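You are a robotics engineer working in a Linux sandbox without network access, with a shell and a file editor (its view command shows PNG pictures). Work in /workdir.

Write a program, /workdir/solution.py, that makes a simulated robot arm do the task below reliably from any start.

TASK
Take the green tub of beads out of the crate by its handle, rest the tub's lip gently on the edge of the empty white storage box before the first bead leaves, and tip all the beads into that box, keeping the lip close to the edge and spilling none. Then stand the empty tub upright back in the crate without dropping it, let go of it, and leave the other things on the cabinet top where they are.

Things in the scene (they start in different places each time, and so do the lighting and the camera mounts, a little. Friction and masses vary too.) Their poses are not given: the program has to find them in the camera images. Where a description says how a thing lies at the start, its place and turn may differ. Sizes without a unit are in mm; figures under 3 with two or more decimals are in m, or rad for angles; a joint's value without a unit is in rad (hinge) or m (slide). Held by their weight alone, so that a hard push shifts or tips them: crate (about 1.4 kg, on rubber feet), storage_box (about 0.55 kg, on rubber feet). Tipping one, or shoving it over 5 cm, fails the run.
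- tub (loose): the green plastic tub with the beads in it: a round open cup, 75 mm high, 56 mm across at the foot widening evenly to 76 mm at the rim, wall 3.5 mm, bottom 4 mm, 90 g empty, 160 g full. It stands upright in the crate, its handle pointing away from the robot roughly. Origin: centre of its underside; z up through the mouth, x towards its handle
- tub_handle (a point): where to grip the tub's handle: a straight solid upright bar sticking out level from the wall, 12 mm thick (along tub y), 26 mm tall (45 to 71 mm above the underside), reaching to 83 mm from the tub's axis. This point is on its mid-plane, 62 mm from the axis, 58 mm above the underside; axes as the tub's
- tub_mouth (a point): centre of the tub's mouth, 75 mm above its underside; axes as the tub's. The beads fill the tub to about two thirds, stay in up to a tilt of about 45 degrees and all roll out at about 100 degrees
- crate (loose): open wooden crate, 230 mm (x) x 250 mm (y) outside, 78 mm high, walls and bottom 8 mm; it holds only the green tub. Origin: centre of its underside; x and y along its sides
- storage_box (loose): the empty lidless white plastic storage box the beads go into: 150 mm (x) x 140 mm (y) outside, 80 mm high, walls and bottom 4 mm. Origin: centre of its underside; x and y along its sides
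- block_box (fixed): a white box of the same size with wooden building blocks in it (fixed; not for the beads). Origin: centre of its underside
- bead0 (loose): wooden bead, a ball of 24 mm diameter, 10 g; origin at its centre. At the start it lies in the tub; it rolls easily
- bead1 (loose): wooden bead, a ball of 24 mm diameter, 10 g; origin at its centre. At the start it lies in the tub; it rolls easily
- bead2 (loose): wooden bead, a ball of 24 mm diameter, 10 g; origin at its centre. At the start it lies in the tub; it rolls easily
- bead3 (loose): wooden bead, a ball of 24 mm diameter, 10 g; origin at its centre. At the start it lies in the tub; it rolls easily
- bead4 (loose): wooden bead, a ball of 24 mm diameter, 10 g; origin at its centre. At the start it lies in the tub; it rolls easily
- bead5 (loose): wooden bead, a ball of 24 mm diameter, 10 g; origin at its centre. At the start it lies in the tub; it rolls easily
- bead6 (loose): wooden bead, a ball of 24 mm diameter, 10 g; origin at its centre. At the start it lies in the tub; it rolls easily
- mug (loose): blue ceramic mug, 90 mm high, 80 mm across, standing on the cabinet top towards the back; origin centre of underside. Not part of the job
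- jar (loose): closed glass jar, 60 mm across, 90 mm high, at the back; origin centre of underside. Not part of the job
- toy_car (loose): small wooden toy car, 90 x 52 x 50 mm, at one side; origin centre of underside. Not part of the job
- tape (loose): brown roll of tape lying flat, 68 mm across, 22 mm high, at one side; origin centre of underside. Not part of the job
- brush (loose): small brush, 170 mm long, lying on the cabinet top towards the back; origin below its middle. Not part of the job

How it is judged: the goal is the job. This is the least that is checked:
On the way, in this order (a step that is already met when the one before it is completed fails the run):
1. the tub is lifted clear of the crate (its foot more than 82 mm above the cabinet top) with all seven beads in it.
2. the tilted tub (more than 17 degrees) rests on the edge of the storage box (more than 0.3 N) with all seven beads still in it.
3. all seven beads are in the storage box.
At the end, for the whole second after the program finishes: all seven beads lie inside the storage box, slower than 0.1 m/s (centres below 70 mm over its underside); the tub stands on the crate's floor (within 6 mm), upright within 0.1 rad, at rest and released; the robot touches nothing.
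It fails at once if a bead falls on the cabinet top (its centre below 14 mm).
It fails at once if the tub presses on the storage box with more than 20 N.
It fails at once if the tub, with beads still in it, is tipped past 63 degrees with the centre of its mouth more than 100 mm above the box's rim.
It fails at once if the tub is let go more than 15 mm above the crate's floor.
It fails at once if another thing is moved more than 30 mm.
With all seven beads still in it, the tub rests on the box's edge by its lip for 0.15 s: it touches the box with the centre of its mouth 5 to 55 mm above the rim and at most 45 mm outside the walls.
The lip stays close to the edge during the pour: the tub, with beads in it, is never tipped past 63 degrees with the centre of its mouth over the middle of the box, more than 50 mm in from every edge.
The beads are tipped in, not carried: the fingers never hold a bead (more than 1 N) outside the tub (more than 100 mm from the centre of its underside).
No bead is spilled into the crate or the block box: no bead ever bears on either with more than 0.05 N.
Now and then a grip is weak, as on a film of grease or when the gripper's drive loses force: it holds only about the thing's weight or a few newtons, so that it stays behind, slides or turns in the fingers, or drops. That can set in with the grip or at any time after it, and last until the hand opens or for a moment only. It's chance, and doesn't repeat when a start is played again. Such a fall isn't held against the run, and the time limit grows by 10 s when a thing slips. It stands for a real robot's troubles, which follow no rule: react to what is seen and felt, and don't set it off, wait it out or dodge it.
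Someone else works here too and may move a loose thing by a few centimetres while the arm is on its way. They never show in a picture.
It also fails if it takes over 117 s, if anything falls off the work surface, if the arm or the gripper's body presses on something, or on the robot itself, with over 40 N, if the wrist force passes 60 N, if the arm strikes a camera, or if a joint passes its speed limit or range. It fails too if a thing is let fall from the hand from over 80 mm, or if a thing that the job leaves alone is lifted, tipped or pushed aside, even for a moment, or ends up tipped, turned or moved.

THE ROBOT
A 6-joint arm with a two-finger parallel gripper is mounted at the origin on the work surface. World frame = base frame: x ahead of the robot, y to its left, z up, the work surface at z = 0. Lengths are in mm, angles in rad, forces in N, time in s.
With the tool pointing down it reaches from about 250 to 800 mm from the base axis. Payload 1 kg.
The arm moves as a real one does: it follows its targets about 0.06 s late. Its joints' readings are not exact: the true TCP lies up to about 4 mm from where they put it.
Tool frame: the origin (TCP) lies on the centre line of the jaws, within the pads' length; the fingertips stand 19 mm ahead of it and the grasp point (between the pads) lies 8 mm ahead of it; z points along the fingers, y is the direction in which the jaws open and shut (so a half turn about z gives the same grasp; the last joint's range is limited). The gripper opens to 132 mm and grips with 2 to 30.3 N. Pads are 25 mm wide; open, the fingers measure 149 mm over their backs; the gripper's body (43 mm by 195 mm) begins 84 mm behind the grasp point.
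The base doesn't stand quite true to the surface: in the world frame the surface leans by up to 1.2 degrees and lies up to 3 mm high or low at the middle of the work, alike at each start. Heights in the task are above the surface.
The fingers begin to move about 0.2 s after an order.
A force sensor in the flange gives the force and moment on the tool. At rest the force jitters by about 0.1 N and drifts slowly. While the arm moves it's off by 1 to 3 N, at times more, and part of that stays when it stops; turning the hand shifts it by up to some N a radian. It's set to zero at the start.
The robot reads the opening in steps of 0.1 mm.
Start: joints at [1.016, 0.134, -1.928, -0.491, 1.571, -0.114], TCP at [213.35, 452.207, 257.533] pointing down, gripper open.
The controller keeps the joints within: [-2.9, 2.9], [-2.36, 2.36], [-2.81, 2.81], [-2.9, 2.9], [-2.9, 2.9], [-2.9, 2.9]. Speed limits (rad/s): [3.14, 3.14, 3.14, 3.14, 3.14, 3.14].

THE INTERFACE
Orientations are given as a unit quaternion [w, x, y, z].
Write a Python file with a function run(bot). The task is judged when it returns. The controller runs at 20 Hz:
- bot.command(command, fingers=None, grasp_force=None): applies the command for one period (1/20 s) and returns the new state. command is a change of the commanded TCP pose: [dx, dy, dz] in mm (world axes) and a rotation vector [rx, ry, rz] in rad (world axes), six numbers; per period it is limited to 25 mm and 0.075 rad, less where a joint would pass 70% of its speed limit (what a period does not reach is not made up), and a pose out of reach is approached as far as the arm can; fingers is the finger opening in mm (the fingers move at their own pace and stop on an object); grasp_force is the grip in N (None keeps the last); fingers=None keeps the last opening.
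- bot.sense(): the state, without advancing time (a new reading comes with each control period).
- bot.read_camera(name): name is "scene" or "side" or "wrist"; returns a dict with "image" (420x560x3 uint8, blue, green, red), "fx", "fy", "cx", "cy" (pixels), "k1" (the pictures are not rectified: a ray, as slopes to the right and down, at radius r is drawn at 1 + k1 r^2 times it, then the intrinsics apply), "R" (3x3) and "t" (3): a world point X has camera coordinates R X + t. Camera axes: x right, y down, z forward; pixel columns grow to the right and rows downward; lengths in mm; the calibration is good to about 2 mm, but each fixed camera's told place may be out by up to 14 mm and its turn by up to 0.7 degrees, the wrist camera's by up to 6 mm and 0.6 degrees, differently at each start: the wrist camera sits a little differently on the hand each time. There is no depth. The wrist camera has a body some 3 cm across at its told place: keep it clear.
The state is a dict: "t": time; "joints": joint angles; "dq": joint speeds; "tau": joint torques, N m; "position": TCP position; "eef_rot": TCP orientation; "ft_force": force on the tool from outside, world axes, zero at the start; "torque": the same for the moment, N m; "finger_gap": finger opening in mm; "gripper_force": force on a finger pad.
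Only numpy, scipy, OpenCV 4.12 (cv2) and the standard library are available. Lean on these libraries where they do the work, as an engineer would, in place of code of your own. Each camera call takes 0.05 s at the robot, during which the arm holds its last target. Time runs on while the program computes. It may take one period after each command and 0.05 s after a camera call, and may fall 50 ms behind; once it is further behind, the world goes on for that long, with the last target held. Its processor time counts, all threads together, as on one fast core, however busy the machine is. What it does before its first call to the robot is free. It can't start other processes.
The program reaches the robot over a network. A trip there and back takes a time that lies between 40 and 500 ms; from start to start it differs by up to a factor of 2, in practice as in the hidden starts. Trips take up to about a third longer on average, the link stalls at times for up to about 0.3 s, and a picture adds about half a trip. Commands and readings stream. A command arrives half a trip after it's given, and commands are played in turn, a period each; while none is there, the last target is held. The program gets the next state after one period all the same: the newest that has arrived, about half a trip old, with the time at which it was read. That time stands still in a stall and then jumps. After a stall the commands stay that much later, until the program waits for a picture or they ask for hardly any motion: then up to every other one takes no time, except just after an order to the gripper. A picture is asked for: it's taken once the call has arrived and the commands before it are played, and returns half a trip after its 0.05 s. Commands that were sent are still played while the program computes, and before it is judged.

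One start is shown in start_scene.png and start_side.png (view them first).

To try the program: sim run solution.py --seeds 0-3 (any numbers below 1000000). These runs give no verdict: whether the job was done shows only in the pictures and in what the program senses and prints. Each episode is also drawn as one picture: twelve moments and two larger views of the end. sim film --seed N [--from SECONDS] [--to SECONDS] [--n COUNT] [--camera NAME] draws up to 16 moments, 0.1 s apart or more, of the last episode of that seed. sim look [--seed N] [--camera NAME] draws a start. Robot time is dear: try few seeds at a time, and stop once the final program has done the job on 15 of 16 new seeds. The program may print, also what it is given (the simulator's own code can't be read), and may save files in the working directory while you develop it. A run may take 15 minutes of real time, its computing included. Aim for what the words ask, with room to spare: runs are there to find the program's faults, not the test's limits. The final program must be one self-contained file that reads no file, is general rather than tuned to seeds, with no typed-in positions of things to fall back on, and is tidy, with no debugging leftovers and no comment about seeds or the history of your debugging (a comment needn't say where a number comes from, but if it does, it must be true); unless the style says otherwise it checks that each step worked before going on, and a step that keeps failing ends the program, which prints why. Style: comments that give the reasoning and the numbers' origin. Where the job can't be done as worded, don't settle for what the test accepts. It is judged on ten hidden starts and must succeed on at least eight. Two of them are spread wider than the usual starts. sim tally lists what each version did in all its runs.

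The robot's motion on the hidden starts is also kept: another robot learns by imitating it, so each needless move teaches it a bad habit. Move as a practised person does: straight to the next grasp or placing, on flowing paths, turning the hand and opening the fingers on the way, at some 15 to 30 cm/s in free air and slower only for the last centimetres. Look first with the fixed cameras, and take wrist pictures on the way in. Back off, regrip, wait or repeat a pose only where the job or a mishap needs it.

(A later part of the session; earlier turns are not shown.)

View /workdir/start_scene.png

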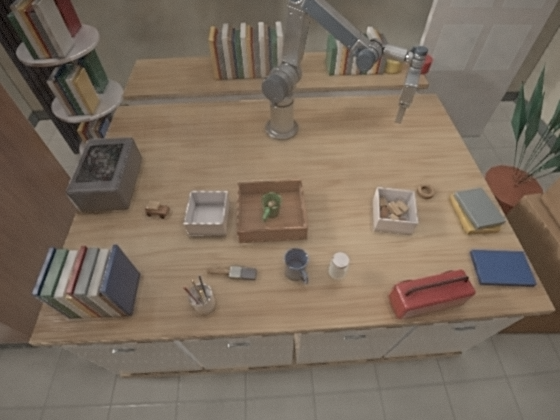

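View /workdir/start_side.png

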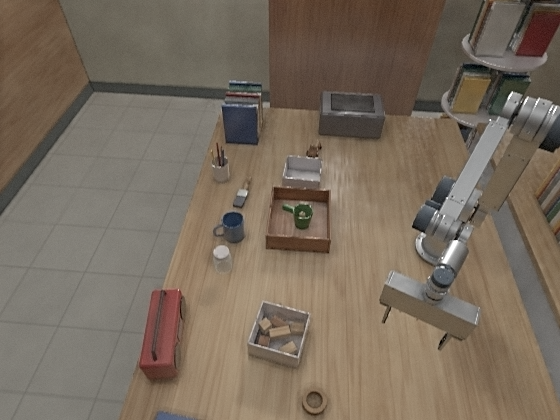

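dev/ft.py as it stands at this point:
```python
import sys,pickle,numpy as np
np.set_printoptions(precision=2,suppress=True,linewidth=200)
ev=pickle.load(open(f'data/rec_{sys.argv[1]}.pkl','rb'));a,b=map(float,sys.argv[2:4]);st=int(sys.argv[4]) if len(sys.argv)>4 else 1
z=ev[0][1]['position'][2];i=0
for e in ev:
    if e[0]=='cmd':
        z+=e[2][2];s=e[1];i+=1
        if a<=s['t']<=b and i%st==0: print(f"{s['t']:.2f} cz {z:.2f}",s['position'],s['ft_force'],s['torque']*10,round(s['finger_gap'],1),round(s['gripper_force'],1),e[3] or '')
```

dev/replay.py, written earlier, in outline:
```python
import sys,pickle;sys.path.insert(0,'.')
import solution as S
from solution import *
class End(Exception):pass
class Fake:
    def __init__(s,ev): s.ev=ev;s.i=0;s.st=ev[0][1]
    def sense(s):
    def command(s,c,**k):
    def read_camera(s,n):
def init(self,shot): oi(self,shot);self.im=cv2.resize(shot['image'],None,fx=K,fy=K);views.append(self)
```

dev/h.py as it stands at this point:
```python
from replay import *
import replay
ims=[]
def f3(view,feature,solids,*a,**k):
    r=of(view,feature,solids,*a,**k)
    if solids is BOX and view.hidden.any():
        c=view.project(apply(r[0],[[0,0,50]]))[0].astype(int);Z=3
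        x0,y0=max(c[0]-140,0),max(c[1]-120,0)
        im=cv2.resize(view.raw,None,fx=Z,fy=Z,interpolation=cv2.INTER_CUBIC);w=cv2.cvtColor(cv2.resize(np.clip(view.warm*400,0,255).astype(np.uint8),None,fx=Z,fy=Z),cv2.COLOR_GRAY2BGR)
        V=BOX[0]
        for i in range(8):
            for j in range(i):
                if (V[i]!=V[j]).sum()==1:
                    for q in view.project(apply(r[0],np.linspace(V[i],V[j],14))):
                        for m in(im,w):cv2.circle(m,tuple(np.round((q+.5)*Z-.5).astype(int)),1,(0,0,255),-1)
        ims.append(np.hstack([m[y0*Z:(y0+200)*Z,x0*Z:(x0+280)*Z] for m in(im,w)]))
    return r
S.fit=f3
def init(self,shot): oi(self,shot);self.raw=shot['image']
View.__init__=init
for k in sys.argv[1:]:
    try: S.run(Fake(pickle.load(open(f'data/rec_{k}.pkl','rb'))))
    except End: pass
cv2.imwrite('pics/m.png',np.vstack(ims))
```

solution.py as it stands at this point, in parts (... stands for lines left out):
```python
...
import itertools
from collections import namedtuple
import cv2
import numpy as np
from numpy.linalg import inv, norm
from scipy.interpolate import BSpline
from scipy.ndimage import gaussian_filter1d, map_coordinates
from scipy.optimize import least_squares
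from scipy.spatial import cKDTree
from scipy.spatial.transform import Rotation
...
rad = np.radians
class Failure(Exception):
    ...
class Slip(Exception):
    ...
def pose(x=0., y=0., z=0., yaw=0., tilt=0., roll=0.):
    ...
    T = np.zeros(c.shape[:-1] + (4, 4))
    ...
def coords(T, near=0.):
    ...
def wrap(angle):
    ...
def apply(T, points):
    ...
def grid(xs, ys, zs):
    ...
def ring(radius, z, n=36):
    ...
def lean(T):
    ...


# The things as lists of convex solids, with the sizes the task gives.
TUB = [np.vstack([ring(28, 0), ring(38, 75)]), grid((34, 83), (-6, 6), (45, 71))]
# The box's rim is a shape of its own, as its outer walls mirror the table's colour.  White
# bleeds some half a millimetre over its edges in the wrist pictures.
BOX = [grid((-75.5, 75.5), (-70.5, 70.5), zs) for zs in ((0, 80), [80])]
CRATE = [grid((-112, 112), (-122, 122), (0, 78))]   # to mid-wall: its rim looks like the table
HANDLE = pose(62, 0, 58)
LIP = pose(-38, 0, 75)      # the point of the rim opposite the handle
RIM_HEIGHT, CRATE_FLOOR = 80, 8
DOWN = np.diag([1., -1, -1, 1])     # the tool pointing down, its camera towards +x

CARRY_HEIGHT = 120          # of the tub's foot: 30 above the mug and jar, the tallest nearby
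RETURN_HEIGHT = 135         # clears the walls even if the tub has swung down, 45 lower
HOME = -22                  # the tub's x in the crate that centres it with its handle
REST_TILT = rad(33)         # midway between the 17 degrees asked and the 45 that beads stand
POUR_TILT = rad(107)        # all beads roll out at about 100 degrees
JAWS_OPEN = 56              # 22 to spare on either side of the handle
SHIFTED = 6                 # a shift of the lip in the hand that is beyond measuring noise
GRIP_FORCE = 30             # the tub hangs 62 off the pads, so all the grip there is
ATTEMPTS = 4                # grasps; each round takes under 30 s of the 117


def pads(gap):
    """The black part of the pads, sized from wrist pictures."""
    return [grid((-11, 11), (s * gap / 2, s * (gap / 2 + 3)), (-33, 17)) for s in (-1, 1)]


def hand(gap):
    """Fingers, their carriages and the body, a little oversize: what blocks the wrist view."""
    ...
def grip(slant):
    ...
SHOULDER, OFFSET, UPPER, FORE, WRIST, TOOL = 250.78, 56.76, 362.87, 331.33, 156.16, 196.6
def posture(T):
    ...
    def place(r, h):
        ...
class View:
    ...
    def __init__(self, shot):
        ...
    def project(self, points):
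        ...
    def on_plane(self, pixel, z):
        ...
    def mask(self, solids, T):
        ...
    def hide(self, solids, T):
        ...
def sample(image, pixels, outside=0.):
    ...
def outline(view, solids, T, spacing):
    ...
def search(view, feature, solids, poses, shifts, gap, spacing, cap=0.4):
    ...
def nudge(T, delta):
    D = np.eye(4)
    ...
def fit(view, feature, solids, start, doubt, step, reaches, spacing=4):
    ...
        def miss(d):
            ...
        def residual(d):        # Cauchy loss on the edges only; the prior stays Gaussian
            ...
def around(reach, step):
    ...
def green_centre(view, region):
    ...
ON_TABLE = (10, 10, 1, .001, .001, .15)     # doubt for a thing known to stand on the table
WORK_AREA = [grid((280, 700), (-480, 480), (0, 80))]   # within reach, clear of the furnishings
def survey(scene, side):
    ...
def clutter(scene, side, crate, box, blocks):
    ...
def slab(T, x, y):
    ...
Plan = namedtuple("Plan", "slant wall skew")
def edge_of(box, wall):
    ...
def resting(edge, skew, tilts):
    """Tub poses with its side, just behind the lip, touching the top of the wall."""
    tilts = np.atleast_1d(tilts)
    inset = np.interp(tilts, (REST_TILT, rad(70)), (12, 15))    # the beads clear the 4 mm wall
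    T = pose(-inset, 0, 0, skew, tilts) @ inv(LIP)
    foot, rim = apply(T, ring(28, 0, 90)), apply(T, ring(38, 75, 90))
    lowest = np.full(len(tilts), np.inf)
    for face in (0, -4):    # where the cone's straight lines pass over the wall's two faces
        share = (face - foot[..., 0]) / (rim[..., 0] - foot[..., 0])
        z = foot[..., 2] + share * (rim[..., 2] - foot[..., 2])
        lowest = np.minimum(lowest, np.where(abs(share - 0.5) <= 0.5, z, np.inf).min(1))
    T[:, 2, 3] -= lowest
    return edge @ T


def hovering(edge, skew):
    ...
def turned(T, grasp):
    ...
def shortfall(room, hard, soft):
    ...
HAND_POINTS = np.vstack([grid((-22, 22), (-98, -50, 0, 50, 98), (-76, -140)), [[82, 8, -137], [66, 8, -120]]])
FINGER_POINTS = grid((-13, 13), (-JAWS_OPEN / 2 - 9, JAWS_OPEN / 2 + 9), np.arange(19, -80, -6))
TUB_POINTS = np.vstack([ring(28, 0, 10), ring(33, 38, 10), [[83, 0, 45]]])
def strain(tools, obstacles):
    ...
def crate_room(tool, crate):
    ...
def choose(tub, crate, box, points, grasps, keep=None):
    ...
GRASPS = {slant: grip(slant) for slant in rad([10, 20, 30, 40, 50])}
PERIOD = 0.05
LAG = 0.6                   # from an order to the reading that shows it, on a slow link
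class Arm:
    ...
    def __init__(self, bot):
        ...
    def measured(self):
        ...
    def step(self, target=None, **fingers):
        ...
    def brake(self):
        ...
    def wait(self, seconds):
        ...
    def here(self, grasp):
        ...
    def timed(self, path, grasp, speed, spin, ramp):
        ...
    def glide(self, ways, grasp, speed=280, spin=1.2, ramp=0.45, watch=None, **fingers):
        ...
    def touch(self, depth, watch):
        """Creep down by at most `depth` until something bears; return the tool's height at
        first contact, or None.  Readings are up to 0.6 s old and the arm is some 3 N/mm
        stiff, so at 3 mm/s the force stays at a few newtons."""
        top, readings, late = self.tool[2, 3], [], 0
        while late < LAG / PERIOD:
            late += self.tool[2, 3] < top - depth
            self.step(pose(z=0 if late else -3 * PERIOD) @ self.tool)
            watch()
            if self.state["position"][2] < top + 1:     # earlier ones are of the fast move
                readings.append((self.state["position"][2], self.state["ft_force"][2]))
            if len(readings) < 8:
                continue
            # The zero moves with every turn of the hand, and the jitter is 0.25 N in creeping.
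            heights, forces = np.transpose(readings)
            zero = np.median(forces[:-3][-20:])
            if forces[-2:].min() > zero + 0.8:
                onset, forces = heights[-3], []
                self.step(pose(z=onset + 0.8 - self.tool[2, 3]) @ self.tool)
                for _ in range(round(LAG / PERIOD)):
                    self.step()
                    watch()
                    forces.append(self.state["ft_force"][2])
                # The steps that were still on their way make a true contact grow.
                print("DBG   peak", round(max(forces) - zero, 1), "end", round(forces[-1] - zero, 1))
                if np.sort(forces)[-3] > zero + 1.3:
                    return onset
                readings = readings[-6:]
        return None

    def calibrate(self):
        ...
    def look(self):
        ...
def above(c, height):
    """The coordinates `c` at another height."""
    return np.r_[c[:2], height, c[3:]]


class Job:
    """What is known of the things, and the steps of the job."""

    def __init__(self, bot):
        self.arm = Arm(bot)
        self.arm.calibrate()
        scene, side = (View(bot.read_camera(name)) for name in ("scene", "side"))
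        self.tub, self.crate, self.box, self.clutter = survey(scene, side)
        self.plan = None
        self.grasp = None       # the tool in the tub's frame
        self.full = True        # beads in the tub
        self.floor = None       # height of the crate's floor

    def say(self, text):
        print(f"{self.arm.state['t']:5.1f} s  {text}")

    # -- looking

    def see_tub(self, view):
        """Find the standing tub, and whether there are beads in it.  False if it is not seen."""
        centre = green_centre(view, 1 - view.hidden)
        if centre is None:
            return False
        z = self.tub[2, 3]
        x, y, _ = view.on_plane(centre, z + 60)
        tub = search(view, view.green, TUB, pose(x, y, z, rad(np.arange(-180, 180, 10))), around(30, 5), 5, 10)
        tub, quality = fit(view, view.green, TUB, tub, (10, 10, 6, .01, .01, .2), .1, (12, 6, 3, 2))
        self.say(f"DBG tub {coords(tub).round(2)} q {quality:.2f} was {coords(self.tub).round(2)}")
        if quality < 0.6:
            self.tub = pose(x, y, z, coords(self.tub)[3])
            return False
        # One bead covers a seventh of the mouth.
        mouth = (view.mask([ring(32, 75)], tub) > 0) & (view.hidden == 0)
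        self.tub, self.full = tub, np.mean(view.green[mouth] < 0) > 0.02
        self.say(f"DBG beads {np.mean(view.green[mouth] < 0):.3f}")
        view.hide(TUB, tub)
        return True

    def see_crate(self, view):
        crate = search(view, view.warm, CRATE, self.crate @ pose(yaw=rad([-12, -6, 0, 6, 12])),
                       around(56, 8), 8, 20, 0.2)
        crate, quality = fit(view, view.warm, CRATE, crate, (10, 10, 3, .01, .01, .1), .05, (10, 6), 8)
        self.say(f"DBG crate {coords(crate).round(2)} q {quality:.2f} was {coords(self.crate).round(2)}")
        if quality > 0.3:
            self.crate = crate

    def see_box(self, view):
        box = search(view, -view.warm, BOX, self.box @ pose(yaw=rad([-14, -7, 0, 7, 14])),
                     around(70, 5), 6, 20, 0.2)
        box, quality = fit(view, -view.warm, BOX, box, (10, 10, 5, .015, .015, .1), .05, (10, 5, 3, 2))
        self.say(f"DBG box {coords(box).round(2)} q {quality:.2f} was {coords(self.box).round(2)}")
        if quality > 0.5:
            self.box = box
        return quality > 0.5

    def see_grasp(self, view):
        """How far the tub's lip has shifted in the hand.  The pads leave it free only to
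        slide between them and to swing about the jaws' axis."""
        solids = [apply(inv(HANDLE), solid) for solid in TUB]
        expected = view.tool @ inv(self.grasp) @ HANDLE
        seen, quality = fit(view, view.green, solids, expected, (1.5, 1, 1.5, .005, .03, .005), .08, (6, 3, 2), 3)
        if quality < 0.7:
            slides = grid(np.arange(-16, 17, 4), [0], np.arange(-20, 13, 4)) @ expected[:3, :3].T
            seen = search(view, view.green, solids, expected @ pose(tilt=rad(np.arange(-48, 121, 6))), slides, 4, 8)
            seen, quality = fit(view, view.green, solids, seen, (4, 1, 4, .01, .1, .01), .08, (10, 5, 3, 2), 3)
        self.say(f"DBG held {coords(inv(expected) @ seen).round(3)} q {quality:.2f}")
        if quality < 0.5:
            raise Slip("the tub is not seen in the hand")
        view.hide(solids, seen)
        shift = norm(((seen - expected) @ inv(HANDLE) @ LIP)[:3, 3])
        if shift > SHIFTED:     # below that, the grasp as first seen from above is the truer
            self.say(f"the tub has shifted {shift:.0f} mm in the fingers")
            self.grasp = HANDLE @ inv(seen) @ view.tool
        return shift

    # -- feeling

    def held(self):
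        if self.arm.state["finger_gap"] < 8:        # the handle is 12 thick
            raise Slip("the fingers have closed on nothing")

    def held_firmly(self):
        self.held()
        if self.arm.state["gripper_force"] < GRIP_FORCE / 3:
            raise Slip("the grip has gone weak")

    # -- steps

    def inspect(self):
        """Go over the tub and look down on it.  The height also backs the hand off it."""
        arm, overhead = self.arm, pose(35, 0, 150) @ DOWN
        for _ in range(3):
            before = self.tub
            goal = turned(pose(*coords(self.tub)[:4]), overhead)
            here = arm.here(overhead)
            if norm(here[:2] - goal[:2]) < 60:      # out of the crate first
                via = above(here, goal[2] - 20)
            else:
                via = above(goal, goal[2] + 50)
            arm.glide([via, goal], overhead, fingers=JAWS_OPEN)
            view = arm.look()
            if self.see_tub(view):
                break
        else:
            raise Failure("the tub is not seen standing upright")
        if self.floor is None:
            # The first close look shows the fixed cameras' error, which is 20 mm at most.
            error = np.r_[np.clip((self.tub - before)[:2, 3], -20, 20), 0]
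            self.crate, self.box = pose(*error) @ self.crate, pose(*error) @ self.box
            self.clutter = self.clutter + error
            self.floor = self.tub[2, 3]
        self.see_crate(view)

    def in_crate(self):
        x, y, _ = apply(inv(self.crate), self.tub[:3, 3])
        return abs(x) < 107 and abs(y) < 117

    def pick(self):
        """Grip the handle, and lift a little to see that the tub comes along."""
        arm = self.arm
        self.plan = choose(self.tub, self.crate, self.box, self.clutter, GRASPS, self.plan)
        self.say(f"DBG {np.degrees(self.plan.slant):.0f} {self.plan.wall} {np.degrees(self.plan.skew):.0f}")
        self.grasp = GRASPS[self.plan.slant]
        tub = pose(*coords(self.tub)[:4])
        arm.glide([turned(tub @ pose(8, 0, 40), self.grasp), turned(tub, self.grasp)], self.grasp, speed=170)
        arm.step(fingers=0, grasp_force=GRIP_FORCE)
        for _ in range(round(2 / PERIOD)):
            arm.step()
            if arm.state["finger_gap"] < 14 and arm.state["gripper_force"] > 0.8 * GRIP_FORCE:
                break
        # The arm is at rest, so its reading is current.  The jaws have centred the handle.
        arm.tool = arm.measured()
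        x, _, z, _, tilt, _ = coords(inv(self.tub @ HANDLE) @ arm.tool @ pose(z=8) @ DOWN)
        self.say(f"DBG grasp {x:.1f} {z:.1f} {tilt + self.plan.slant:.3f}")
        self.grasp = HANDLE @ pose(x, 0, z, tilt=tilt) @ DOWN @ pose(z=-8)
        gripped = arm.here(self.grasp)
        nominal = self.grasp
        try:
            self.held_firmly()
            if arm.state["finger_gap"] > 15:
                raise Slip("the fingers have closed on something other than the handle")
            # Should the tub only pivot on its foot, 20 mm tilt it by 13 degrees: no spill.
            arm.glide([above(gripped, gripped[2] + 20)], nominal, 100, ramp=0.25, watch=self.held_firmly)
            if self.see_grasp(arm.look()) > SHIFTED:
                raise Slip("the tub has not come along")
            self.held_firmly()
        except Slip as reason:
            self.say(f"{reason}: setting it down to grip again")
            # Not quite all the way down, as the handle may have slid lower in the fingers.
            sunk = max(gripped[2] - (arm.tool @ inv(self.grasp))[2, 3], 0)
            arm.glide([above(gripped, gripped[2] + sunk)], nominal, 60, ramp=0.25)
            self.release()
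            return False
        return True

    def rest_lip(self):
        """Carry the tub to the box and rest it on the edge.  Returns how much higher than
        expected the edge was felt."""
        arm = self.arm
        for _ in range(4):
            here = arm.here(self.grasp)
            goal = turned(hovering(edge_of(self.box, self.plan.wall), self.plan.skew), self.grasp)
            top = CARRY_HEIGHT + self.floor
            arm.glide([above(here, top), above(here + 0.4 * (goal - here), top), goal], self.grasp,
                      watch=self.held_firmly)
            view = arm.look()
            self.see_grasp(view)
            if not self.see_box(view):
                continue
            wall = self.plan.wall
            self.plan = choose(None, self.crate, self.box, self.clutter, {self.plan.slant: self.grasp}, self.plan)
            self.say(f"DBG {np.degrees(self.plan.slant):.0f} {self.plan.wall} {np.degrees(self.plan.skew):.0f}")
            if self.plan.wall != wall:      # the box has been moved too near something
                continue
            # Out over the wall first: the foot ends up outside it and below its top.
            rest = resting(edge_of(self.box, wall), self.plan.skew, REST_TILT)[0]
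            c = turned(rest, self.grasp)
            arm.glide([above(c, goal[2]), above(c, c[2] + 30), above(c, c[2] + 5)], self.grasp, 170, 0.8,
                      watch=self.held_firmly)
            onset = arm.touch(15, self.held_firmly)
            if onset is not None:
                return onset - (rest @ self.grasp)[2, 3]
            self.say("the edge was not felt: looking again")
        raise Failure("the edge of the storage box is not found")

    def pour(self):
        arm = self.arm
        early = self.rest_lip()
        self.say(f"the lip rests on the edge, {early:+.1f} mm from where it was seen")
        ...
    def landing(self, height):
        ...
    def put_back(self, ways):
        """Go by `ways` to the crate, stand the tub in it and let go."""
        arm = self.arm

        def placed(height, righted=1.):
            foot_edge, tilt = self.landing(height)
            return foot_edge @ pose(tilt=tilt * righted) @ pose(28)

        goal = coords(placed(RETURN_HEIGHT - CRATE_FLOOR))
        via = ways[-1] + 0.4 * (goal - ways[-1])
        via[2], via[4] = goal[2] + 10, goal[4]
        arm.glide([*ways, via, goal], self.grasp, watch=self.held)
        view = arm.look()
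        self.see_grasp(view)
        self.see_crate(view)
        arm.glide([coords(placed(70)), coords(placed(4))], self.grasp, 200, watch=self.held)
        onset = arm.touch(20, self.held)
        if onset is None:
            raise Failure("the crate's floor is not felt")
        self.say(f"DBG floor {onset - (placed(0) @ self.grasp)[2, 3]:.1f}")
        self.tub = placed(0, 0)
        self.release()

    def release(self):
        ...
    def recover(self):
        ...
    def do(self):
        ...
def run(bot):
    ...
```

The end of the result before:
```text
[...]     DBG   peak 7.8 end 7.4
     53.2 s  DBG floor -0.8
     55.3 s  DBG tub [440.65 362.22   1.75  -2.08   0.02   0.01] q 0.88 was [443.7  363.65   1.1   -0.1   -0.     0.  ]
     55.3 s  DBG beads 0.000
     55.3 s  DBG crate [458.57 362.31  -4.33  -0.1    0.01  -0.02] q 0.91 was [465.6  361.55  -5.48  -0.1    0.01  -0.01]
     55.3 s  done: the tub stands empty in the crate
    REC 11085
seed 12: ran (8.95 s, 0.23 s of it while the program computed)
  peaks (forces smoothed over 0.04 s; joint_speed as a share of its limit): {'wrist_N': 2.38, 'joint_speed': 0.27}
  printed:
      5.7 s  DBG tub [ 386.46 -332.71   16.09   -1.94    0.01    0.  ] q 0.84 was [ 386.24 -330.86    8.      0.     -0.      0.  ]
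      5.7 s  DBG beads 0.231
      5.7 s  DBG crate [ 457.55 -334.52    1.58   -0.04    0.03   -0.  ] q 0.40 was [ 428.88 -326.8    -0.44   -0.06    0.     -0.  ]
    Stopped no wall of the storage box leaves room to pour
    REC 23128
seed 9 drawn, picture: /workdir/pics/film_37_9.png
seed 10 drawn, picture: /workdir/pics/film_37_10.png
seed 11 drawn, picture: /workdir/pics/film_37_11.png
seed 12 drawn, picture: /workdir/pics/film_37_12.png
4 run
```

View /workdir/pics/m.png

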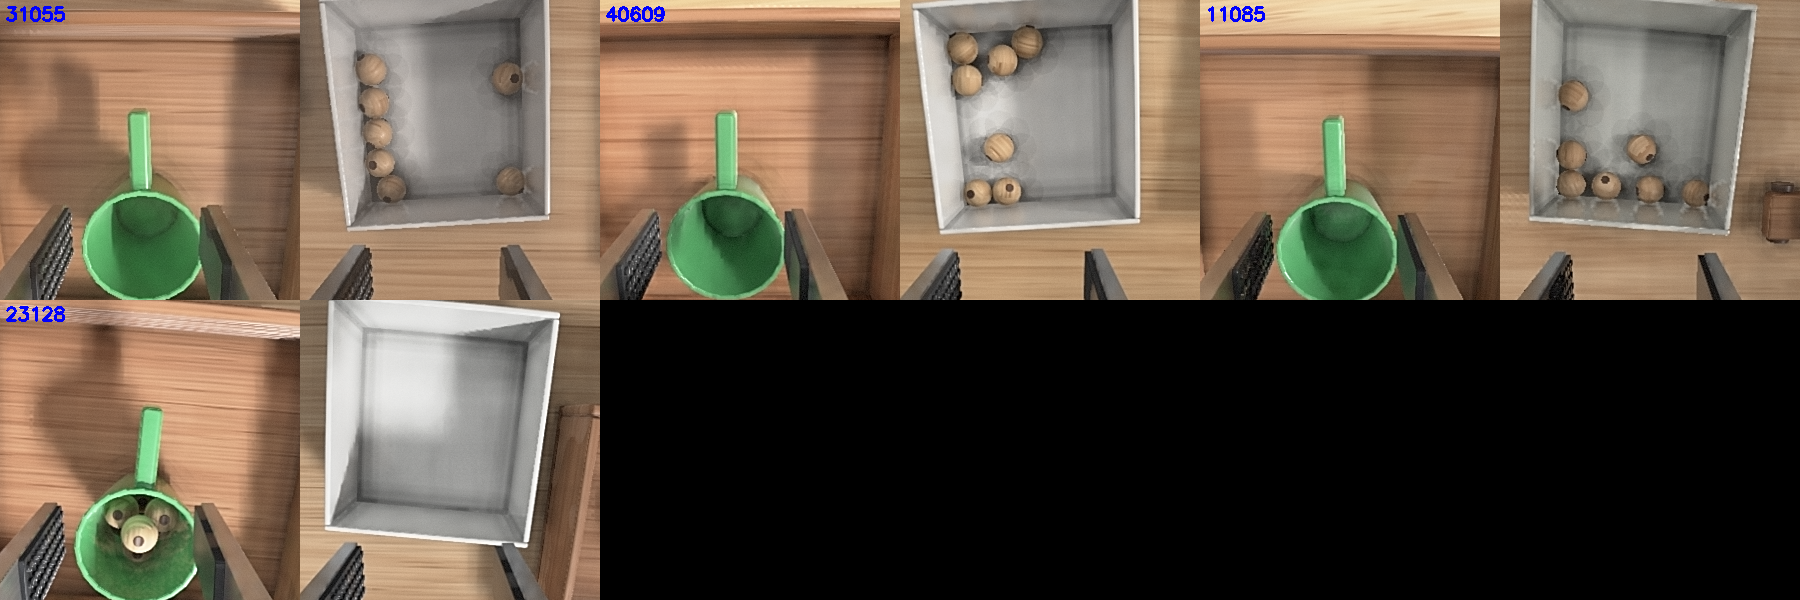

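```bash
cd /workdir; python3 dev/ft.py 31055 10.2 19 4; echo; python3 dev/ft.py 11085 13.2 15 1; python3 - <<'E'
import pickle,numpy as np
for k,t,b in ((1875,9.0,(514,-252)),(25849,2.5,(429,130)),(31055,11.8,(465,60))):
    ev=pickle.load(open(f'data/rec_{k}.pkl','rb'));S=[e[1] for e in ev if e[0]!='cam']
    for dt in (-.3,0,.3):
        s=min(S,key=lambda s:abs(s['t']-t-dt));print(k,s['t'],s['position'].round(),np.linalg.norm(s['position']-[*b,0]).round(),np.linalg.norm(s['position'][:2]-b).round())
    print(' min before',min(np.linalg.norm(s['position']-[*b,0]) for s in S if s['t']<t-.3))
E
```

```text
10.48 cz 197.18 [467.51 -39.74 198.45] [-6.54  0.14 -1.95] [-3.41 -0.2   0.55] 11.9 30.0 
10.68 cz 199.95 [467.38 -39.21 198.26] [-6.45 -0.08 -1.87] [-3.33 -0.33  0.56] 11.9 30.0 
10.88 cz 204.21 [466.36 -40.89 197.29] [-6.28  0.05 -1.88] [-3.19 -0.03  0.93] 11.9 30.0 
11.08 cz 204.36 [470.06 -52.56 202.53] [-7.78  1.79 -1.17] [-2.49 -0.47  1.01] 11.9 30.0 
11.26 cz 185.01 [473.01 -65.42 206.76] [-4.8   0.62 -2.12] [-1.31 -0.6   0.87] 11.9 30.0 
11.45 cz 156.57 [477.89 -80.04 207.95] [-6.28 -0.39 -0.39] [-0.33 -0.77  1.13] 11.9 30.0 
11.68 cz 147.63 [477.13 -84.42 173.92] [-8.78 -0.68 -3.2 ] [ 0.37 -0.21  0.98] 11.9 30.0 
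11.86 cz 147.11 [476.98 -84.7  154.01] [-7.64 -2.84  3.31] [-3.42  0.63  1.16] 11.9 30.0 
12.09 cz 146.51 [478.61 -85.92 152.23] [-8.84 -5.6   5.68] [-9.32  4.82  2.09] 11.9 29.9 
12.28 cz 145.91 [478.72 -85.96 152.18] [-8.   -5.76  5.88] [-9.92  4.15  1.98] 11.9 29.9 
12.49 cz 145.31 [478.95 -86.05 152.  ] [-8.77 -6.33  7.17] [-10.68   5.04   2.23] 11.9 29.9 
12.65 cz 144.71 [479.21 -86.2  151.82] [-8.44 -6.73  7.54] [-10.8    4.33   2.26] 11.9 29.9 
12.88 cz 144.11 [479.55 -86.37 151.54] [-8.89 -7.37  9.02] [-11.6    5.77   2.33] 11.9 29.9 
13.07 cz 143.51 [479.86 -86.51 151.32] [-8.87 -7.69  9.72] [-12.41   4.86   2.16] 11.9 29.9 
13.28 cz 142.91 [480.05 -86.67 151.05] [-9.01 -8.63 11.48] [-13.15   5.85   2.29] 11.9 30.0 
13.47 cz 142.31 [480.29 -86.84 150.81] [-10.02  -8.64  11.82] [-14.08   6.08   2.5 ] 11.9 30.0 
13.67 cz 141.71 [480.51 -87.01 150.53] [-9.78 -9.41 12.93] [-15.12   6.55   2.62] 11.9 30.0 
13.88 cz 141.11 [480.73 -87.21 150.2 ] [ -9.47 -10.22  13.81] [-16.53   6.89   2.63] 11.9 30.0 
14.08 cz 140.51 [480.9  -87.41 149.85] [ -9.99 -10.65  14.55] [-18.11   7.45   2.68] 11.9 30.0 
14.28 cz 139.91 [480.92 -87.45 149.31] [-8.21 -9.38 12.94] [-15.01   3.12   1.79] 11.9 30.0 
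14.48 cz 139.31 [481.21 -87.59 148.98] [ -9.14 -11.5   14.68] [-18.88   6.67   2.42] 11.9 30.0 
14.67 cz 138.71 [481.3  -87.6  148.48] [ -7.92 -11.26  14.07] [-17.54   3.95   1.85] 11.9 30.0 
14.88 cz 138.11 [481.37 -87.62 147.91] [ -7.95 -10.72  14.25] [-17.3    3.53   1.92] 11.9 30.0 
15.06 cz 137.51 [481.41 -87.62 147.41] [-7.71 -9.68 14.22] [-16.25   2.52   1.62] 11.9 30.0 
15.28 cz 136.91 [481.45 -87.63 146.76] [ -6.99 -10.63  14.39] [-16.62   2.01   1.46] 11.9 30.0 
15.47 cz 136.31 [481.62 -87.65 146.38] [ -8.19 -10.31  12.96] [-15.52   3.58   2.19] 11.9 30.0 
15.68 cz 135.71 [481.49 -87.62 145.5 ] [-6.62 -9.84 13.06] [-15.33   1.04   1.35] 11.9 30.0 
15.88 cz 135.11 [481.5  -87.61 144.88] [-6.52 -9.67 13.26] [-15.14   0.74   1.31] 11.9 30.0 
16.07 cz 134.51 [481.49 -87.61 144.27] [-6.73 -9.74 13.47] [-14.95   0.35   1.16] 11.9 30.0 
16.28 cz 133.91 [481.49 -87.61 143.62] [-6.82 -9.74 12.96] [-14.67   0.05   1.25] 11.9 30.0 
16.48 cz 133.31 [481.48 -87.59 142.98] [-6.81 -9.35 13.06] [-14.59  -0.02   1.1 ] 11.9 30.0 
16.68 cz 132.71 [481.47 -87.59 142.36] [-6.88 -9.31 12.27] [-14.37  -0.42   1.09] 11.9 30.0 
16.88 cz 132.56 [481.44 -87.58 141.71] [-6.23 -9.71 12.4 ] [-14.1   -0.55   0.99] 11.9 30.0 
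17.06 cz 132.56 [481.43 -87.57 141.15] [-6.18 -9.68 12.07] [-13.92  -0.7    0.85] 11.9 30.0 
17.27 cz 132.56 [481.33 -87.38 140.76] [-5.83 -9.31 11.34] [-13.2   -2.19   0.52] 11.9 30.0 
17.48 cz 135.86 [481.33 -87.39 140.75] [-5.84 -9.16 11.51] [-13.27  -2.18   0.5 ] 11.9 30.0 
17.66 cz 166.11 [481.33 -87.38 140.76] [-5.74 -9.21 11.65] [-13.21  -2.24   0.57] 11.9 30.0 
17.89 cz 216.91 [474.   -83.96 143.5 ] [-7.19  0.18 -4.25] [0.79 0.1  1.01] 11.9 30.0 
18.07 cz 210.39 [473.22 -82.23 176.15] [-5.87 -1.2  -4.02] [ 0.14 -0.21  1.05] 11.9 30.0 
18.28 cz 197.02 [476.49 -66.21 224.14] [-5.41  0.4   2.33] [-0.61 -0.96  0.98] 11.9 30.0 
19.00 cz 195.44 [472.25 -33.03 197.14] [-6.5  -0.35 -1.62] [-3.26 -0.88  0.7 ] 11.9 30.0 

13.23 cz 187.54 [515.23 231.06 190.89] [-0.28  2.13  0.42] [ 0.4  -5.87  0.27] 11.9 30.0 
13.28 cz 187.74 [516.78 217.16 191.18] [ 0.6   1.52 -0.28] [ 0.28 -5.87  0.28] 11.9 30.0 
13.33 cz 187.94 [517.85 205.37 191.22] [ 2.54 -1.53 -0.76] [-2.86 -6.24  2.95] 11.9 30.0 
13.37 cz 188.13 [517.99 202.47 191.1 ] [ 1.65 -0.27 -1.22] [-1.58 -5.83  1.61] 11.9 30.0 
13.43 cz 188.33 [519.05 198.21 190.47] [ 3.01  4.94 -1.61] [ 2.28 -5.95 -1.42] 11.9 30.0 
13.49 cz 188.52 [520.41 182.96 189.73] [ 0.94  1.47 -0.07] [ 0.86 -5.98 -0.19] 11.9 30.0 
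13.54 cz 188.71 [521.46 168.54 189.6 ] [ 0.74  1.15 -0.25] [ 0.28 -5.86  0.25] 11.9 30.0 
13.59 cz 188.90 [522.98 153.97 189.84] [0.44 1.56 0.16] [ 0.26 -5.84  0.23] 11.9 30.0 
13.61 cz 189.08 [523.55 149.2  189.96] [ 0.44  2.59 -0.88] [ 0.13 -5.88  0.38] 11.9 30.0 
13.68 cz 189.27 [526.18 128.01 190.55] [ 0.05  1.73 -0.45] [ 0.11 -3.98  0.37] 11.9 30.0 
13.73 cz 189.45 [527.77 114.08 190.88] [0.69 2.99 0.81] [ 0.01 -3.66  0.3 ] 12.0 6.8 
13.78 cz 189.59 [529.59 100.21 191.05] [1.82 3.53 0.53] [ 0.15 -5.92  0.22] 11.9 30.0 
13.82 cz 189.68 [530.77  88.66 191.15] [ 0.22  3.23 -0.88] [ 0.13 -5.61  0.25] 11.9 30.0 
13.88 cz 189.73 [532.58  72.51 191.36] [ 3.82  2.37 -0.92] [ 0.17 -5.69  0.3 ] 11.9 30.0 
13.93 cz 189.73 [534.16  58.66 191.55] [ 0.63  2.63 -0.4 ] [ 0.18 -5.62  0.26] 11.9 30.0 
14.53 cz 189.83 [541.89 -23.9  191.86] [ 1.39  1.21 -0.16] [-0.06 -5.58  0.38] 11.9 30.0 
14.58 cz 190.75 [541.88 -23.68 191.47] [ 1.12  1.34 -0.4 ] [ 0.04 -5.48  0.27] 11.9 30.0 
14.63 cz 193.18 [541.89 -23.42 191.24] [ 1.34  1.59 -0.23] [ 0.01 -5.56  0.27] 11.9 30.0 
14.66 cz 197.55 [541.9  -23.3  191.17] [ 1.31  1.47 -0.46] [ 0.01 -5.6   0.2 ] 11.9 30.0 
14.73 cz 203.50 [541.92 -23.02 190.97] [ 1.28  1.33 -0.4 ] [ 0.04 -5.53  0.21] 11.9 30.0 
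14.78 cz 209.64 [541.93 -22.87 190.9 ] [ 1.65  1.66 -0.33] [ 0.1  -5.6   0.25] 11.9 30.0 
14.83 cz 214.67 [541.93 -22.75 190.85] [ 1.2   1.66 -0.18] [ 0.15 -5.52  0.2 ] 11.9 30.0 
14.85 cz 218.24 [541.94 -22.72 190.88] [0.94 1.64 0.06] [ 0.08 -5.65  0.27] 11.9 30.0 
14.93 cz 220.50 [542.06 -22.53 191.82] [ 1.99  1.73 -0.34] [-0.01 -6.12  0.33] 11.9 30.0 
14.97 cz 221.73 [541.49 -22.07 193.37] [ 2.76  0.8  -1.53] [-0.08 -6.1   0.32] 11.9 30.0 
1875 8.6917 [610.  43. 134.] 338.0 310.0
1875 8.9833 [614. -10. 189.] 323.0 262.0
1875 9.325 [ 615. -105.  191.] 261.0 178.0
 min before 321.17496730550033
25849 2.1833 [289. 333. 244.] 347.0 247.0
25849 2.475 [331. 268. 236.] 290.0 169.0
25849 2.7833 [378. 197. 224.] 239.0 85.0
 min before 346.8954080641684
31055 11.5333 [479. -85. 201.] 248.0 145.0
31055 11.8167 [477. -84. 157.] 214.0 145.0
31055 12.0917 [479. -86. 152.] 211.0 147.0
 min before 221.54669557329075
```

```bash
cd /workdir; cat > dev/h.py <<'E'
from replay import *
ims=[]
for k in (31055,40609,11085,23128):
    ev=pickle.load(open(f'data/rec_{k}.pkl','rb'));c=[e[1] for e in ev if e[0]=='cam'][3];v=View(c)
    g=lambda m:cv2.cvtColor(np.clip(m,0,255).astype(np.uint8),cv2.COLOR_GRAY2BGR)
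    ims.append(np.hstack([c['image'],g(v.warm*300),g(-v.green*500)]))
cv2.imwrite('pics/m.png',np.vstack(ims))
E
python3 dev/h.py
```

View /workdir/pics/m.png

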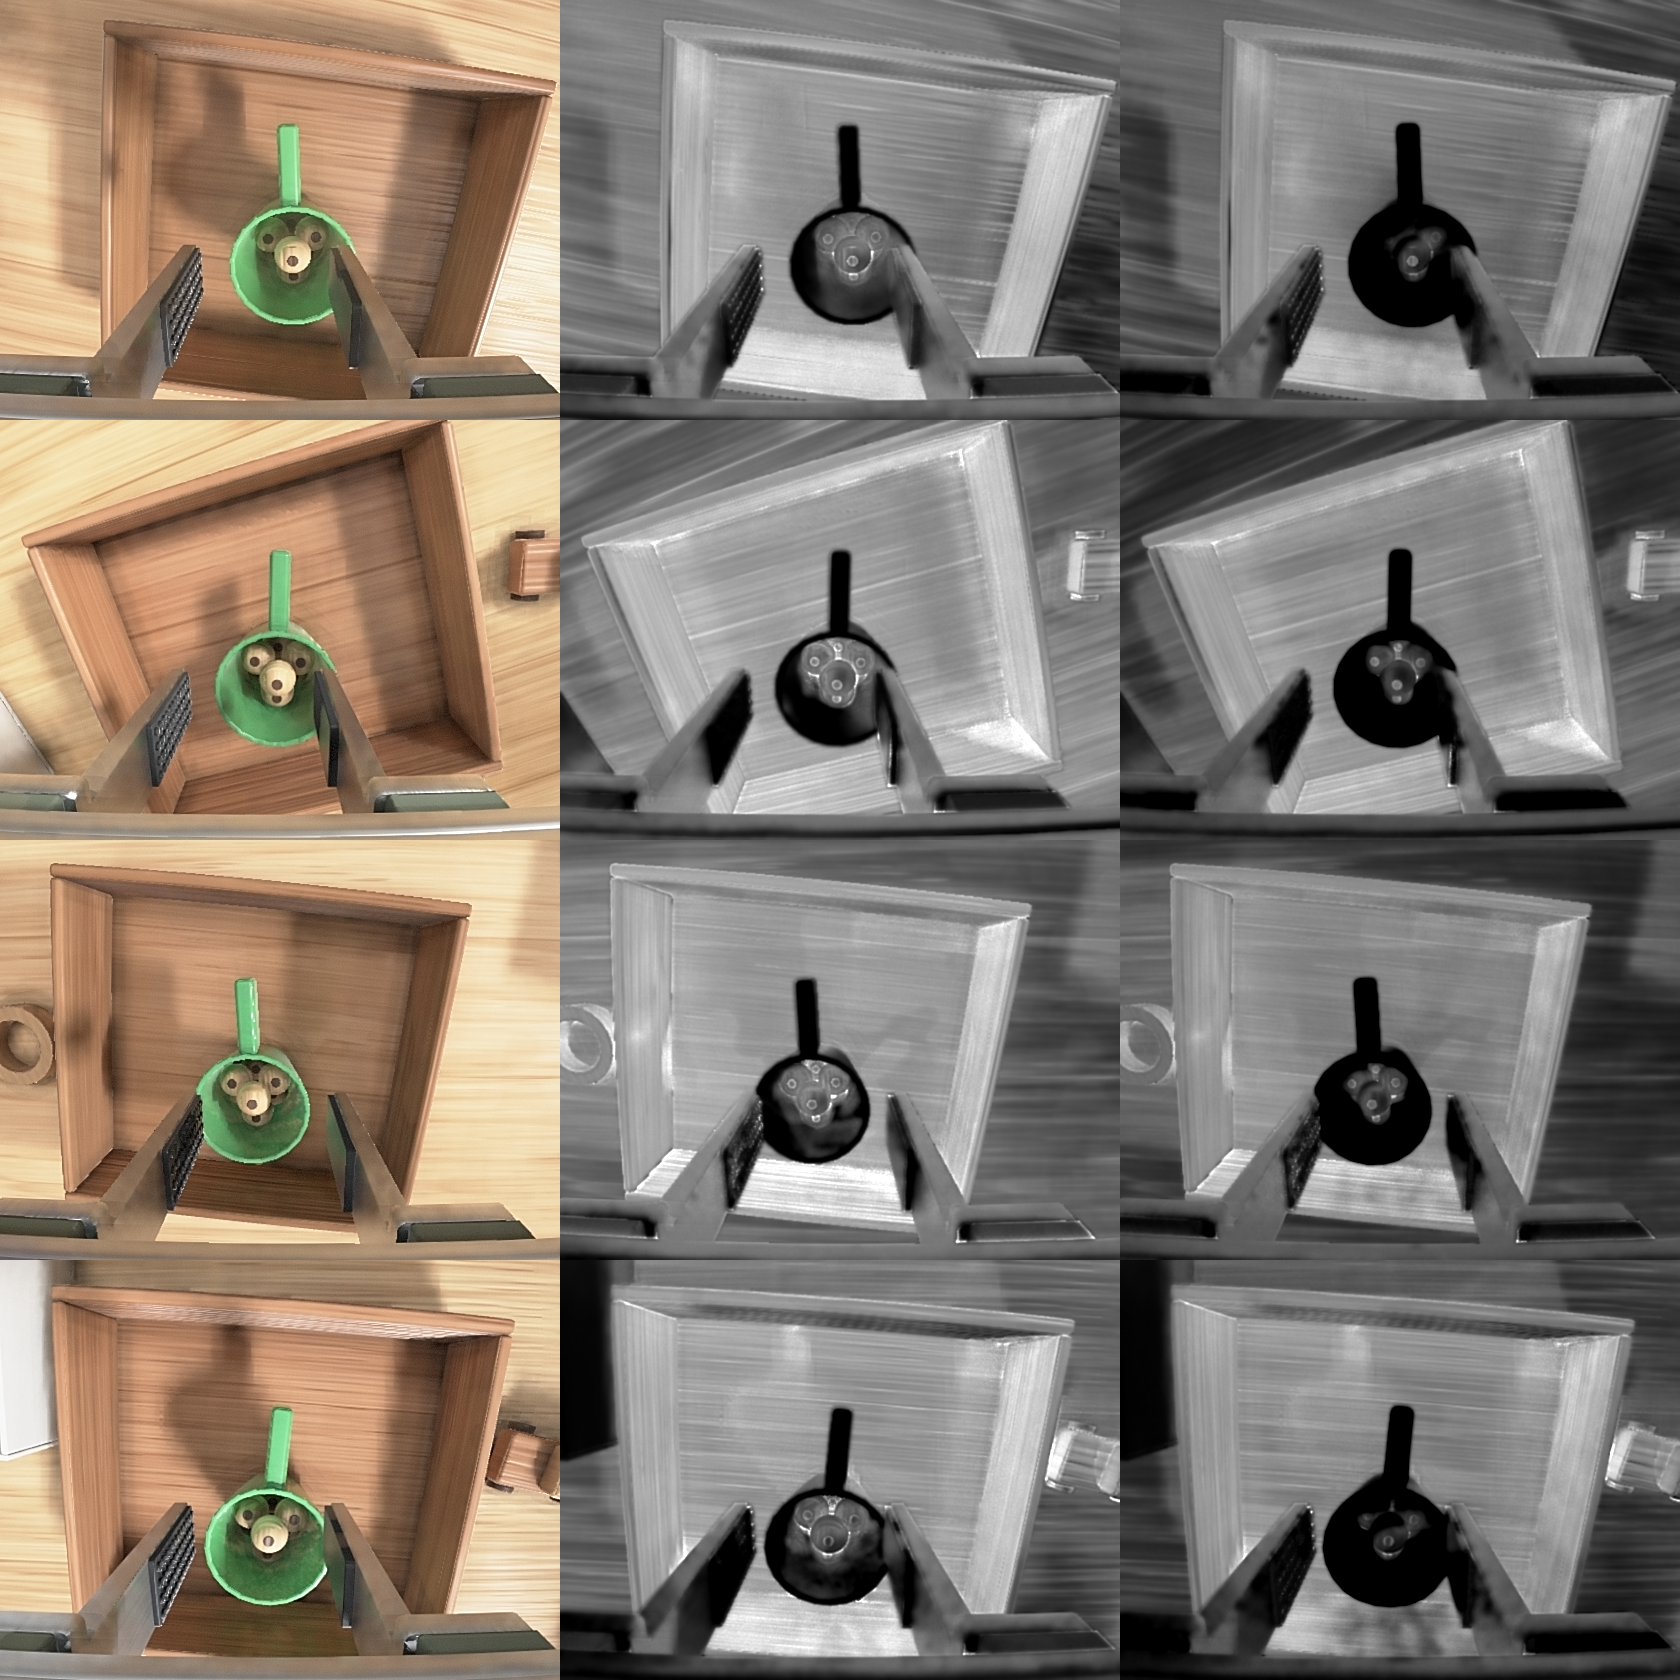

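```bash
cd /workdir; python3 - <<'E'
s=open('solution.py').read()
def rep(a,b,n=1):
    global s
    assert s.count(a)>=1,a
    s=s.replace(a,b)
rep('''CRATE = [grid((-112, 112), (-122, 122), (0, 78))]   # to mid-wall: its rim looks like the table
HANDLE = pose(62, 0, 58)
''','''CRATE = [grid((-114, 114), (-124, 124), (0, 78))]   # less 1 for its rounded rim
HANDLE = pose(62, 0, 58)
# From above only the rim and the handle are bright green.  In the hand the dim side shows, and
# looks 0.45 slimmer than it is (from where the box's edge was felt); this is in HANDLE's frame.
TUB_TOP = [ring(38, 75), TUB[1]]
TUB_HELD = [apply(inv(HANDLE), solid) for solid in (np.vstack([ring(27.55, 0), ring(37.55, 75)]), TUB[1])]
''')
rep("(REST_TILT, rad(70)), (12, 15))","(REST_TILT, rad(70)), (12, 19))")
a=s.index("        x, y, _ = view.on_plane(centre, z + 60)");b=s.index("        self.say(f\"DBG tub")
s=s[:a]+'''        x, y, _ = view.on_plane(centre, z + 75)
        cup = search(view, view.green, TUB_TOP[:1], [pose(x, y, z)], around(40, 2), 4, 10)
        # The handle lies along the greenest spoke.
        turns = cup @ pose(yaw=rad(np.arange(0, 360, 3)))
        spokes = view.project(apply(turns, grid(np.arange(50, 80, 4), (-3, 0, 3), [71])))
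        greenness = sample(np.where(view.hidden, -0.2, view.green), spokes, -0.2).mean(1)
        tub, quality = fit(view, view.green, TUB_TOP, turns[greenness.argmax()],
                           (10, 10, 6, .001, .001, .2), .1, (10, 5, 3, 2))
'''+s[b:]
rep("        if quality < 0.6:\n            self.tub = pose(x","        if quality < 0.6 or greenness.max() < 0.1:\n            self.tub = pose(x")
a=s.index("    def see_crate");b=s.index("        self.say(f\"DBG crate")
s=s[:a]+'''    def see_crate(self, view):
        brown = cv2.morphologyEx(view.warm, cv2.MORPH_CLOSE, np.ones((25, 25)))    # bridges glare
        crate = search(view, brown, CRATE, self.crate @ pose(yaw=rad([-12, -6, 0, 6, 12])), around(48, 6), 8, 20, 0.12)
        crate, quality = fit(view, brown, CRATE, crate, (10, 10, 3, .005, .005, .1), .04, (10, 5), 8)
'''+s[b:]
rep("if quality > 0.3:","if quality > 0.5:")
a=s.index("    def see_box");b=s.index("    # -- feeling")
s=s[:a]+'''    def see_box(self, view):
        box = search(view, -view.warm, BOX, self.box @ pose(yaw=rad([-14, -7, 0, 7, 14])),
                     around(70, 5), 6, 20, 0.2)
        box, quality = fit(view, -view.warm, BOX, box, (10, 10, 5, .015, .015, .1), .05, (10, 5, 3, 2))
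        self.say(f"DBG box {coords(box).round(2)} q {quality:.2f} was {coords(self.box).round(2)}")
        if quality > 0.5:
            self.box = box
        return quality > 0.5

    def box_moved(self, view):
        """At the edge little more than the foot of the near wall is in view: too little to
        place the box by, but enough to tell that it is no longer where it was."""
        box = search(view, -view.warm, BOX[:1], [self.box], around(40, 2), 4, 4, 0.1)
        box, quality = fit(view, -view.warm, BOX[:1], box, (10, 10, .1, .001, .001, .1), .03, (5, 3), 2)
        self.say(f"DBG boxnear {coords(inv(self.box) @ box).round(2)} q {quality:.2f}")
        moved = quality > 0.5 and norm((box - self.box)[:2, 3]) > 10
        if moved:
            self.box = box
        return moved

    def see_grasp(self, view):
        """Renew the grasp; returns how far the lip has shifted in the hand.  The pads leave
        the tub free only to slide between them and to swing about the jaws' axis."""
        expected = view.tool @ inv(self.grasp) @ HANDLE
        seen, quality = fit(view, view.green, TUB_HELD, expected, (1.5, 1, 1.5, .005, .01, .005), .08, (6, 3, 2), 3)
        if quality < 0.75:
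            slides = grid(np.arange(-16, 17, 4), [0], np.arange(-20, 13, 4)) @ expected[:3, :3].T
            swings = expected @ pose(tilt=rad(np.arange(-48, 121, 6)))
            seen = search(view, view.green, TUB_HELD, swings, slides, 4, 8)
            seen, quality = fit(view, view.green, TUB_HELD, seen, (4, 1, 4, .005, .1, .005), .08, (10, 5, 3, 2), 3)
        self.say(f"DBG held {coords(inv(expected) @ seen).round(3)} q {quality:.2f}")
        if quality < 0.5:
            raise Slip("the tub is not seen in the hand")
        view.hide(TUB_HELD, seen)
        self.hold(seen, view.tool)
        return norm(((seen - expected) @ inv(HANDLE) @ LIP)[:3, 3])

    def hold(self, handle, tool):
        """Set the grasp from the two poses; the jaws keep the handle centred and square."""
        x, _, z, _, tilt, _ = coords(inv(handle) @ tool @ pose(z=8) @ DOWN)
        self.grasp = HANDLE @ pose(x, 0, z, tilt=tilt) @ DOWN @ pose(z=-8)

'''+s[b:]
rep("pose(35, 0, 150) @ DOWN","pose(24, 0, 165) @ DOWN")
rep("via = above(goal, goal[2] + 50)","via = above(goal, goal[2] + 40)")
rep("above(here, goal[2] - 20)","above(here, goal[2] - 30)")
a=s.index("        x, _, z, _, tilt, _ = coords(inv(self.tub @ HANDLE)");b=s.index("        gripped = arm.here")
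s=s[:a]+"        self.hold(self.tub @ HANDLE, arm.tool)\n"+s[b:]
rep("SHIFTED = 6  ","SHIFTED = 10 ")
rep('''GRIP_FORCE = 30             # the tub hangs 62 off the pads, so all the grip there is
''','''GRIP_FORCE = 30             # the tub hangs 62 off the pads, so all the grip there is
# At 30 N the tub was seen to give way in the fingers at 17 N on its lip.  With half the grip it
# still holds six times its own moment, and cannot press on the box anywhere near 20 N.
GENTLE_GRIP = 15
''')
rep('''self.arm.state["gripper_force"] < GRIP_FORCE / 3''','''self.arm.state["gripper_force"] < 0.6 * GENTLE_GRIP''')
a=s.index("            view = arm.look()\n            self.see_grasp(view)\n            if not self.see_box");b=s.index("        raise Failure(\"the edge of the storage")
s=s[:a]+'''            view = arm.look()
            if self.see_grasp(view) > SHIFTED:
                raise Slip("the tub has shifted in the fingers")
            if not self.see_box(view):
                continue
            wall = self.plan.wall
            self.plan = choose(None, self.crate, self.box, self.clutter, {self.plan.slant: self.grasp}, self.plan)
            self.say(f"DBG {np.degrees(self.plan.slant):.0f} {self.plan.wall} {np.degrees(self.plan.skew):.0f}")
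            if self.plan.wall != wall:      # the box has been moved too near something
                continue
            # Out over the wall first: the foot ends up outside it and below its top.
            c = turned(self.rest(), self.grasp)
            arm.glide([above(c, goal[2]), above(c, c[2] + 30), above(c, c[2] + 5)], self.grasp, 170, 0.8,
                      watch=self.held_firmly, grasp_force=GENTLE_GRIP)
            # The box may have been moved even during this last stretch.
            view = arm.look()
            shifted = self.see_grasp(view) > SHIFTED
            if self.box_moved(view) or shifted:
                self.say("the lip is not over the edge as planned: looking again")
                continue
            onset = arm.touch(14, self.held_firmly)
            if onset is not None:
                return onset - (self.rest() @ self.grasp)[2, 3]
            self.say("the edge was not felt: looking again")
'''+s[b:]
rep('''    def rest_lip(self):''','''    def rest(self):
        return resting(edge_of(self.box, self.plan.wall), self.plan.skew, REST_TILT)[0]

    def rest_lip(self):''')
rep("arm.glide([*ways, via, goal], self.grasp, watch=self.held)","arm.glide([*ways, via, goal], self.grasp, watch=self.held, grasp_force=GRIP_FORCE)")
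rep('''            zero = np.median(forces[:-3][-20:])
            if forces[-2:].min() > zero + 0.8:''','''            # A rise is sought against the last second, and a slow one against the start.
            zero = min(np.median(forces[:-3][-20:]), np.median(forces[:6]) + 0.6)
            if forces[-2:].min() > zero + 0.8:''')
rep("readings = readings[-6:]","readings = []")
open('solution.py','w').write(s)
E
cat > dev/h.py <<'E'
from replay import *
for k,idx in ((31055,(3,8)),(40609,(3,7)),(11085,(3,5,9,10,14)),(23128,(3,))):
    ev=pickle.load(open(f'data/rec_{k}.pkl','rb'));cams=[e[1] for e in ev if e[0]=='cam']
    j=Job(Fake(ev));j.arm.state['finger_gap']=56
    for i in idx:
        class B:
            read_camera=lambda n:cams[i]
            sense=lambda:{'finger_gap':56,'t':0}
        j.arm.bot=B;v=j.arm.look();j.see_tub(v);j.see_crate(v)
E
python3 dev/h.py | grep -v resync
```

```text
  0.0 s  DBG tub [ 437.91 -265.7    13.44    0.22   -0.     -0.  ] q 1.01 was [ 422.75 -254.73    8.      0.17   -0.      0.  ]
  0.0 s  DBG beads 0.306
  0.0 s  DBG crate [ 451.63 -275.55   -3.08    0.06    0.01   -0.  ] q 0.93 was [ 449.54 -255.78   -0.87    0.06    0.      0.  ]
  0.0 s  DBG tub [ 426.69 -275.95   14.98    0.09   -0.     -0.  ] q 0.94 was [ 437.91 -265.7    13.44    0.22   -0.     -0.  ]
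  0.0 s  DBG beads 0.000
  0.0 s  DBG crate [ 451.75 -274.18   -4.23    0.05    0.01   -0.01] q 0.98 was [ 451.63 -275.55   -3.08    0.06    0.01   -0.  ]
  0.0 s  DBG tub [ 464.91 -292.19   12.     -0.38   -0.     -0.  ] q 1.00 was [ 457.09 -278.24    8.     -0.35   -0.      0.  ]
  0.0 s  DBG beads 0.411
  0.0 s  DBG crate [ 475.66 -301.09   -7.1    -0.08    0.01    0.  ] q 0.85 was [ 483.11 -281.37   -0.88   -0.09    0.      0.  ]
  0.0 s  DBG tub [ 453.16 -298.03   12.56   -0.09   -0.      0.  ] q 1.04 was [ 464.91 -292.19   12.     -0.38   -0.     -0.  ]
  0.0 s  DBG beads 0.000
  0.0 s  DBG crate [ 475.68 -301.25   -7.33   -0.08    0.02   -0.  ] q 0.95 was [ 475.66 -301.09   -7.1    -0.08    0.01    0.  ]
  0.0 s  DBG tub [430.91 358.64   3.22   0.04  -0.     0.  ] q 0.95 was [418.33 346.82   8.     0.    -0.     0.  ]
  0.0 s  DBG beads 0.359
  0.0 s  DBG crate [456.3  362.71  -8.24  -0.1    0.    -0.01] q 0.93 was [448.36 368.8   -0.54  -0.11   0.     0.  ]
  0.0 s  DBG tub [433.57 359.68   3.1    0.05  -0.    -0.  ] q 0.95 was [430.91 358.64   3.22   0.04  -0.     0.  ]
  0.0 s  DBG beads 0.345
  0.0 s  DBG crate [456.89 362.73  -8.5   -0.1    0.01  -0.01] q 0.93 was [456.3  362.71  -8.24  -0.1    0.    -0.01]
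  0.0 s  DBG tub [454.18 362.95   1.21  -0.1   -0.    -0.  ] q 0.97 was [433.57 359.68   3.1    0.05  -0.    -0.  ]
  0.0 s  DBG beads 0.358
  0.0 s  DBG crate [457.07 362.71  -8.42  -0.1    0.01  -0.01] q 0.90 was [456.89 362.73  -8.5   -0.1    0.01  -0.01]
  0.0 s  DBG tub [454.54 364.82   2.69  -0.14   0.    -0.  ] q 1.00 was [454.18 362.95   1.21  -0.1   -0.    -0.  ]
  0.0 s  DBG crate [457.05 363.75  -7.31  -0.1    0.01  -0.01] q 0.92 was [457.07 362.71  -8.42  -0.1    0.01  -0.01]
  0.0 s  DBG tub [441.2  363.61   1.97  -0.06  -0.    -0.  ] q 0.97 was [453.53 361.04   1.21  -0.1   -0.     0.  ]
  0.0 s  DBG beads 0.000
  0.0 s  DBG crate [457.13 362.66  -8.36  -0.1    0.01  -0.02] q 0.89 was [457.05 363.75  -7.31  -0.1    0.01  -0.01]
  0.0 s  DBG tub [ 386.91 -332.38   16.78   -0.09   -0.     -0.  ] q 0.92 was [ 386.24 -330.86    8.      0.     -0.      0.  ]
  0.0 s  DBG beads 0.230
  0.0 s  DBG crate [ 413.33 -329.98    0.94   -0.07    0.      0.  ] q 0.83 was [ 428.4  -323.47   -0.6    -0.04    0.     -0.  ]
```

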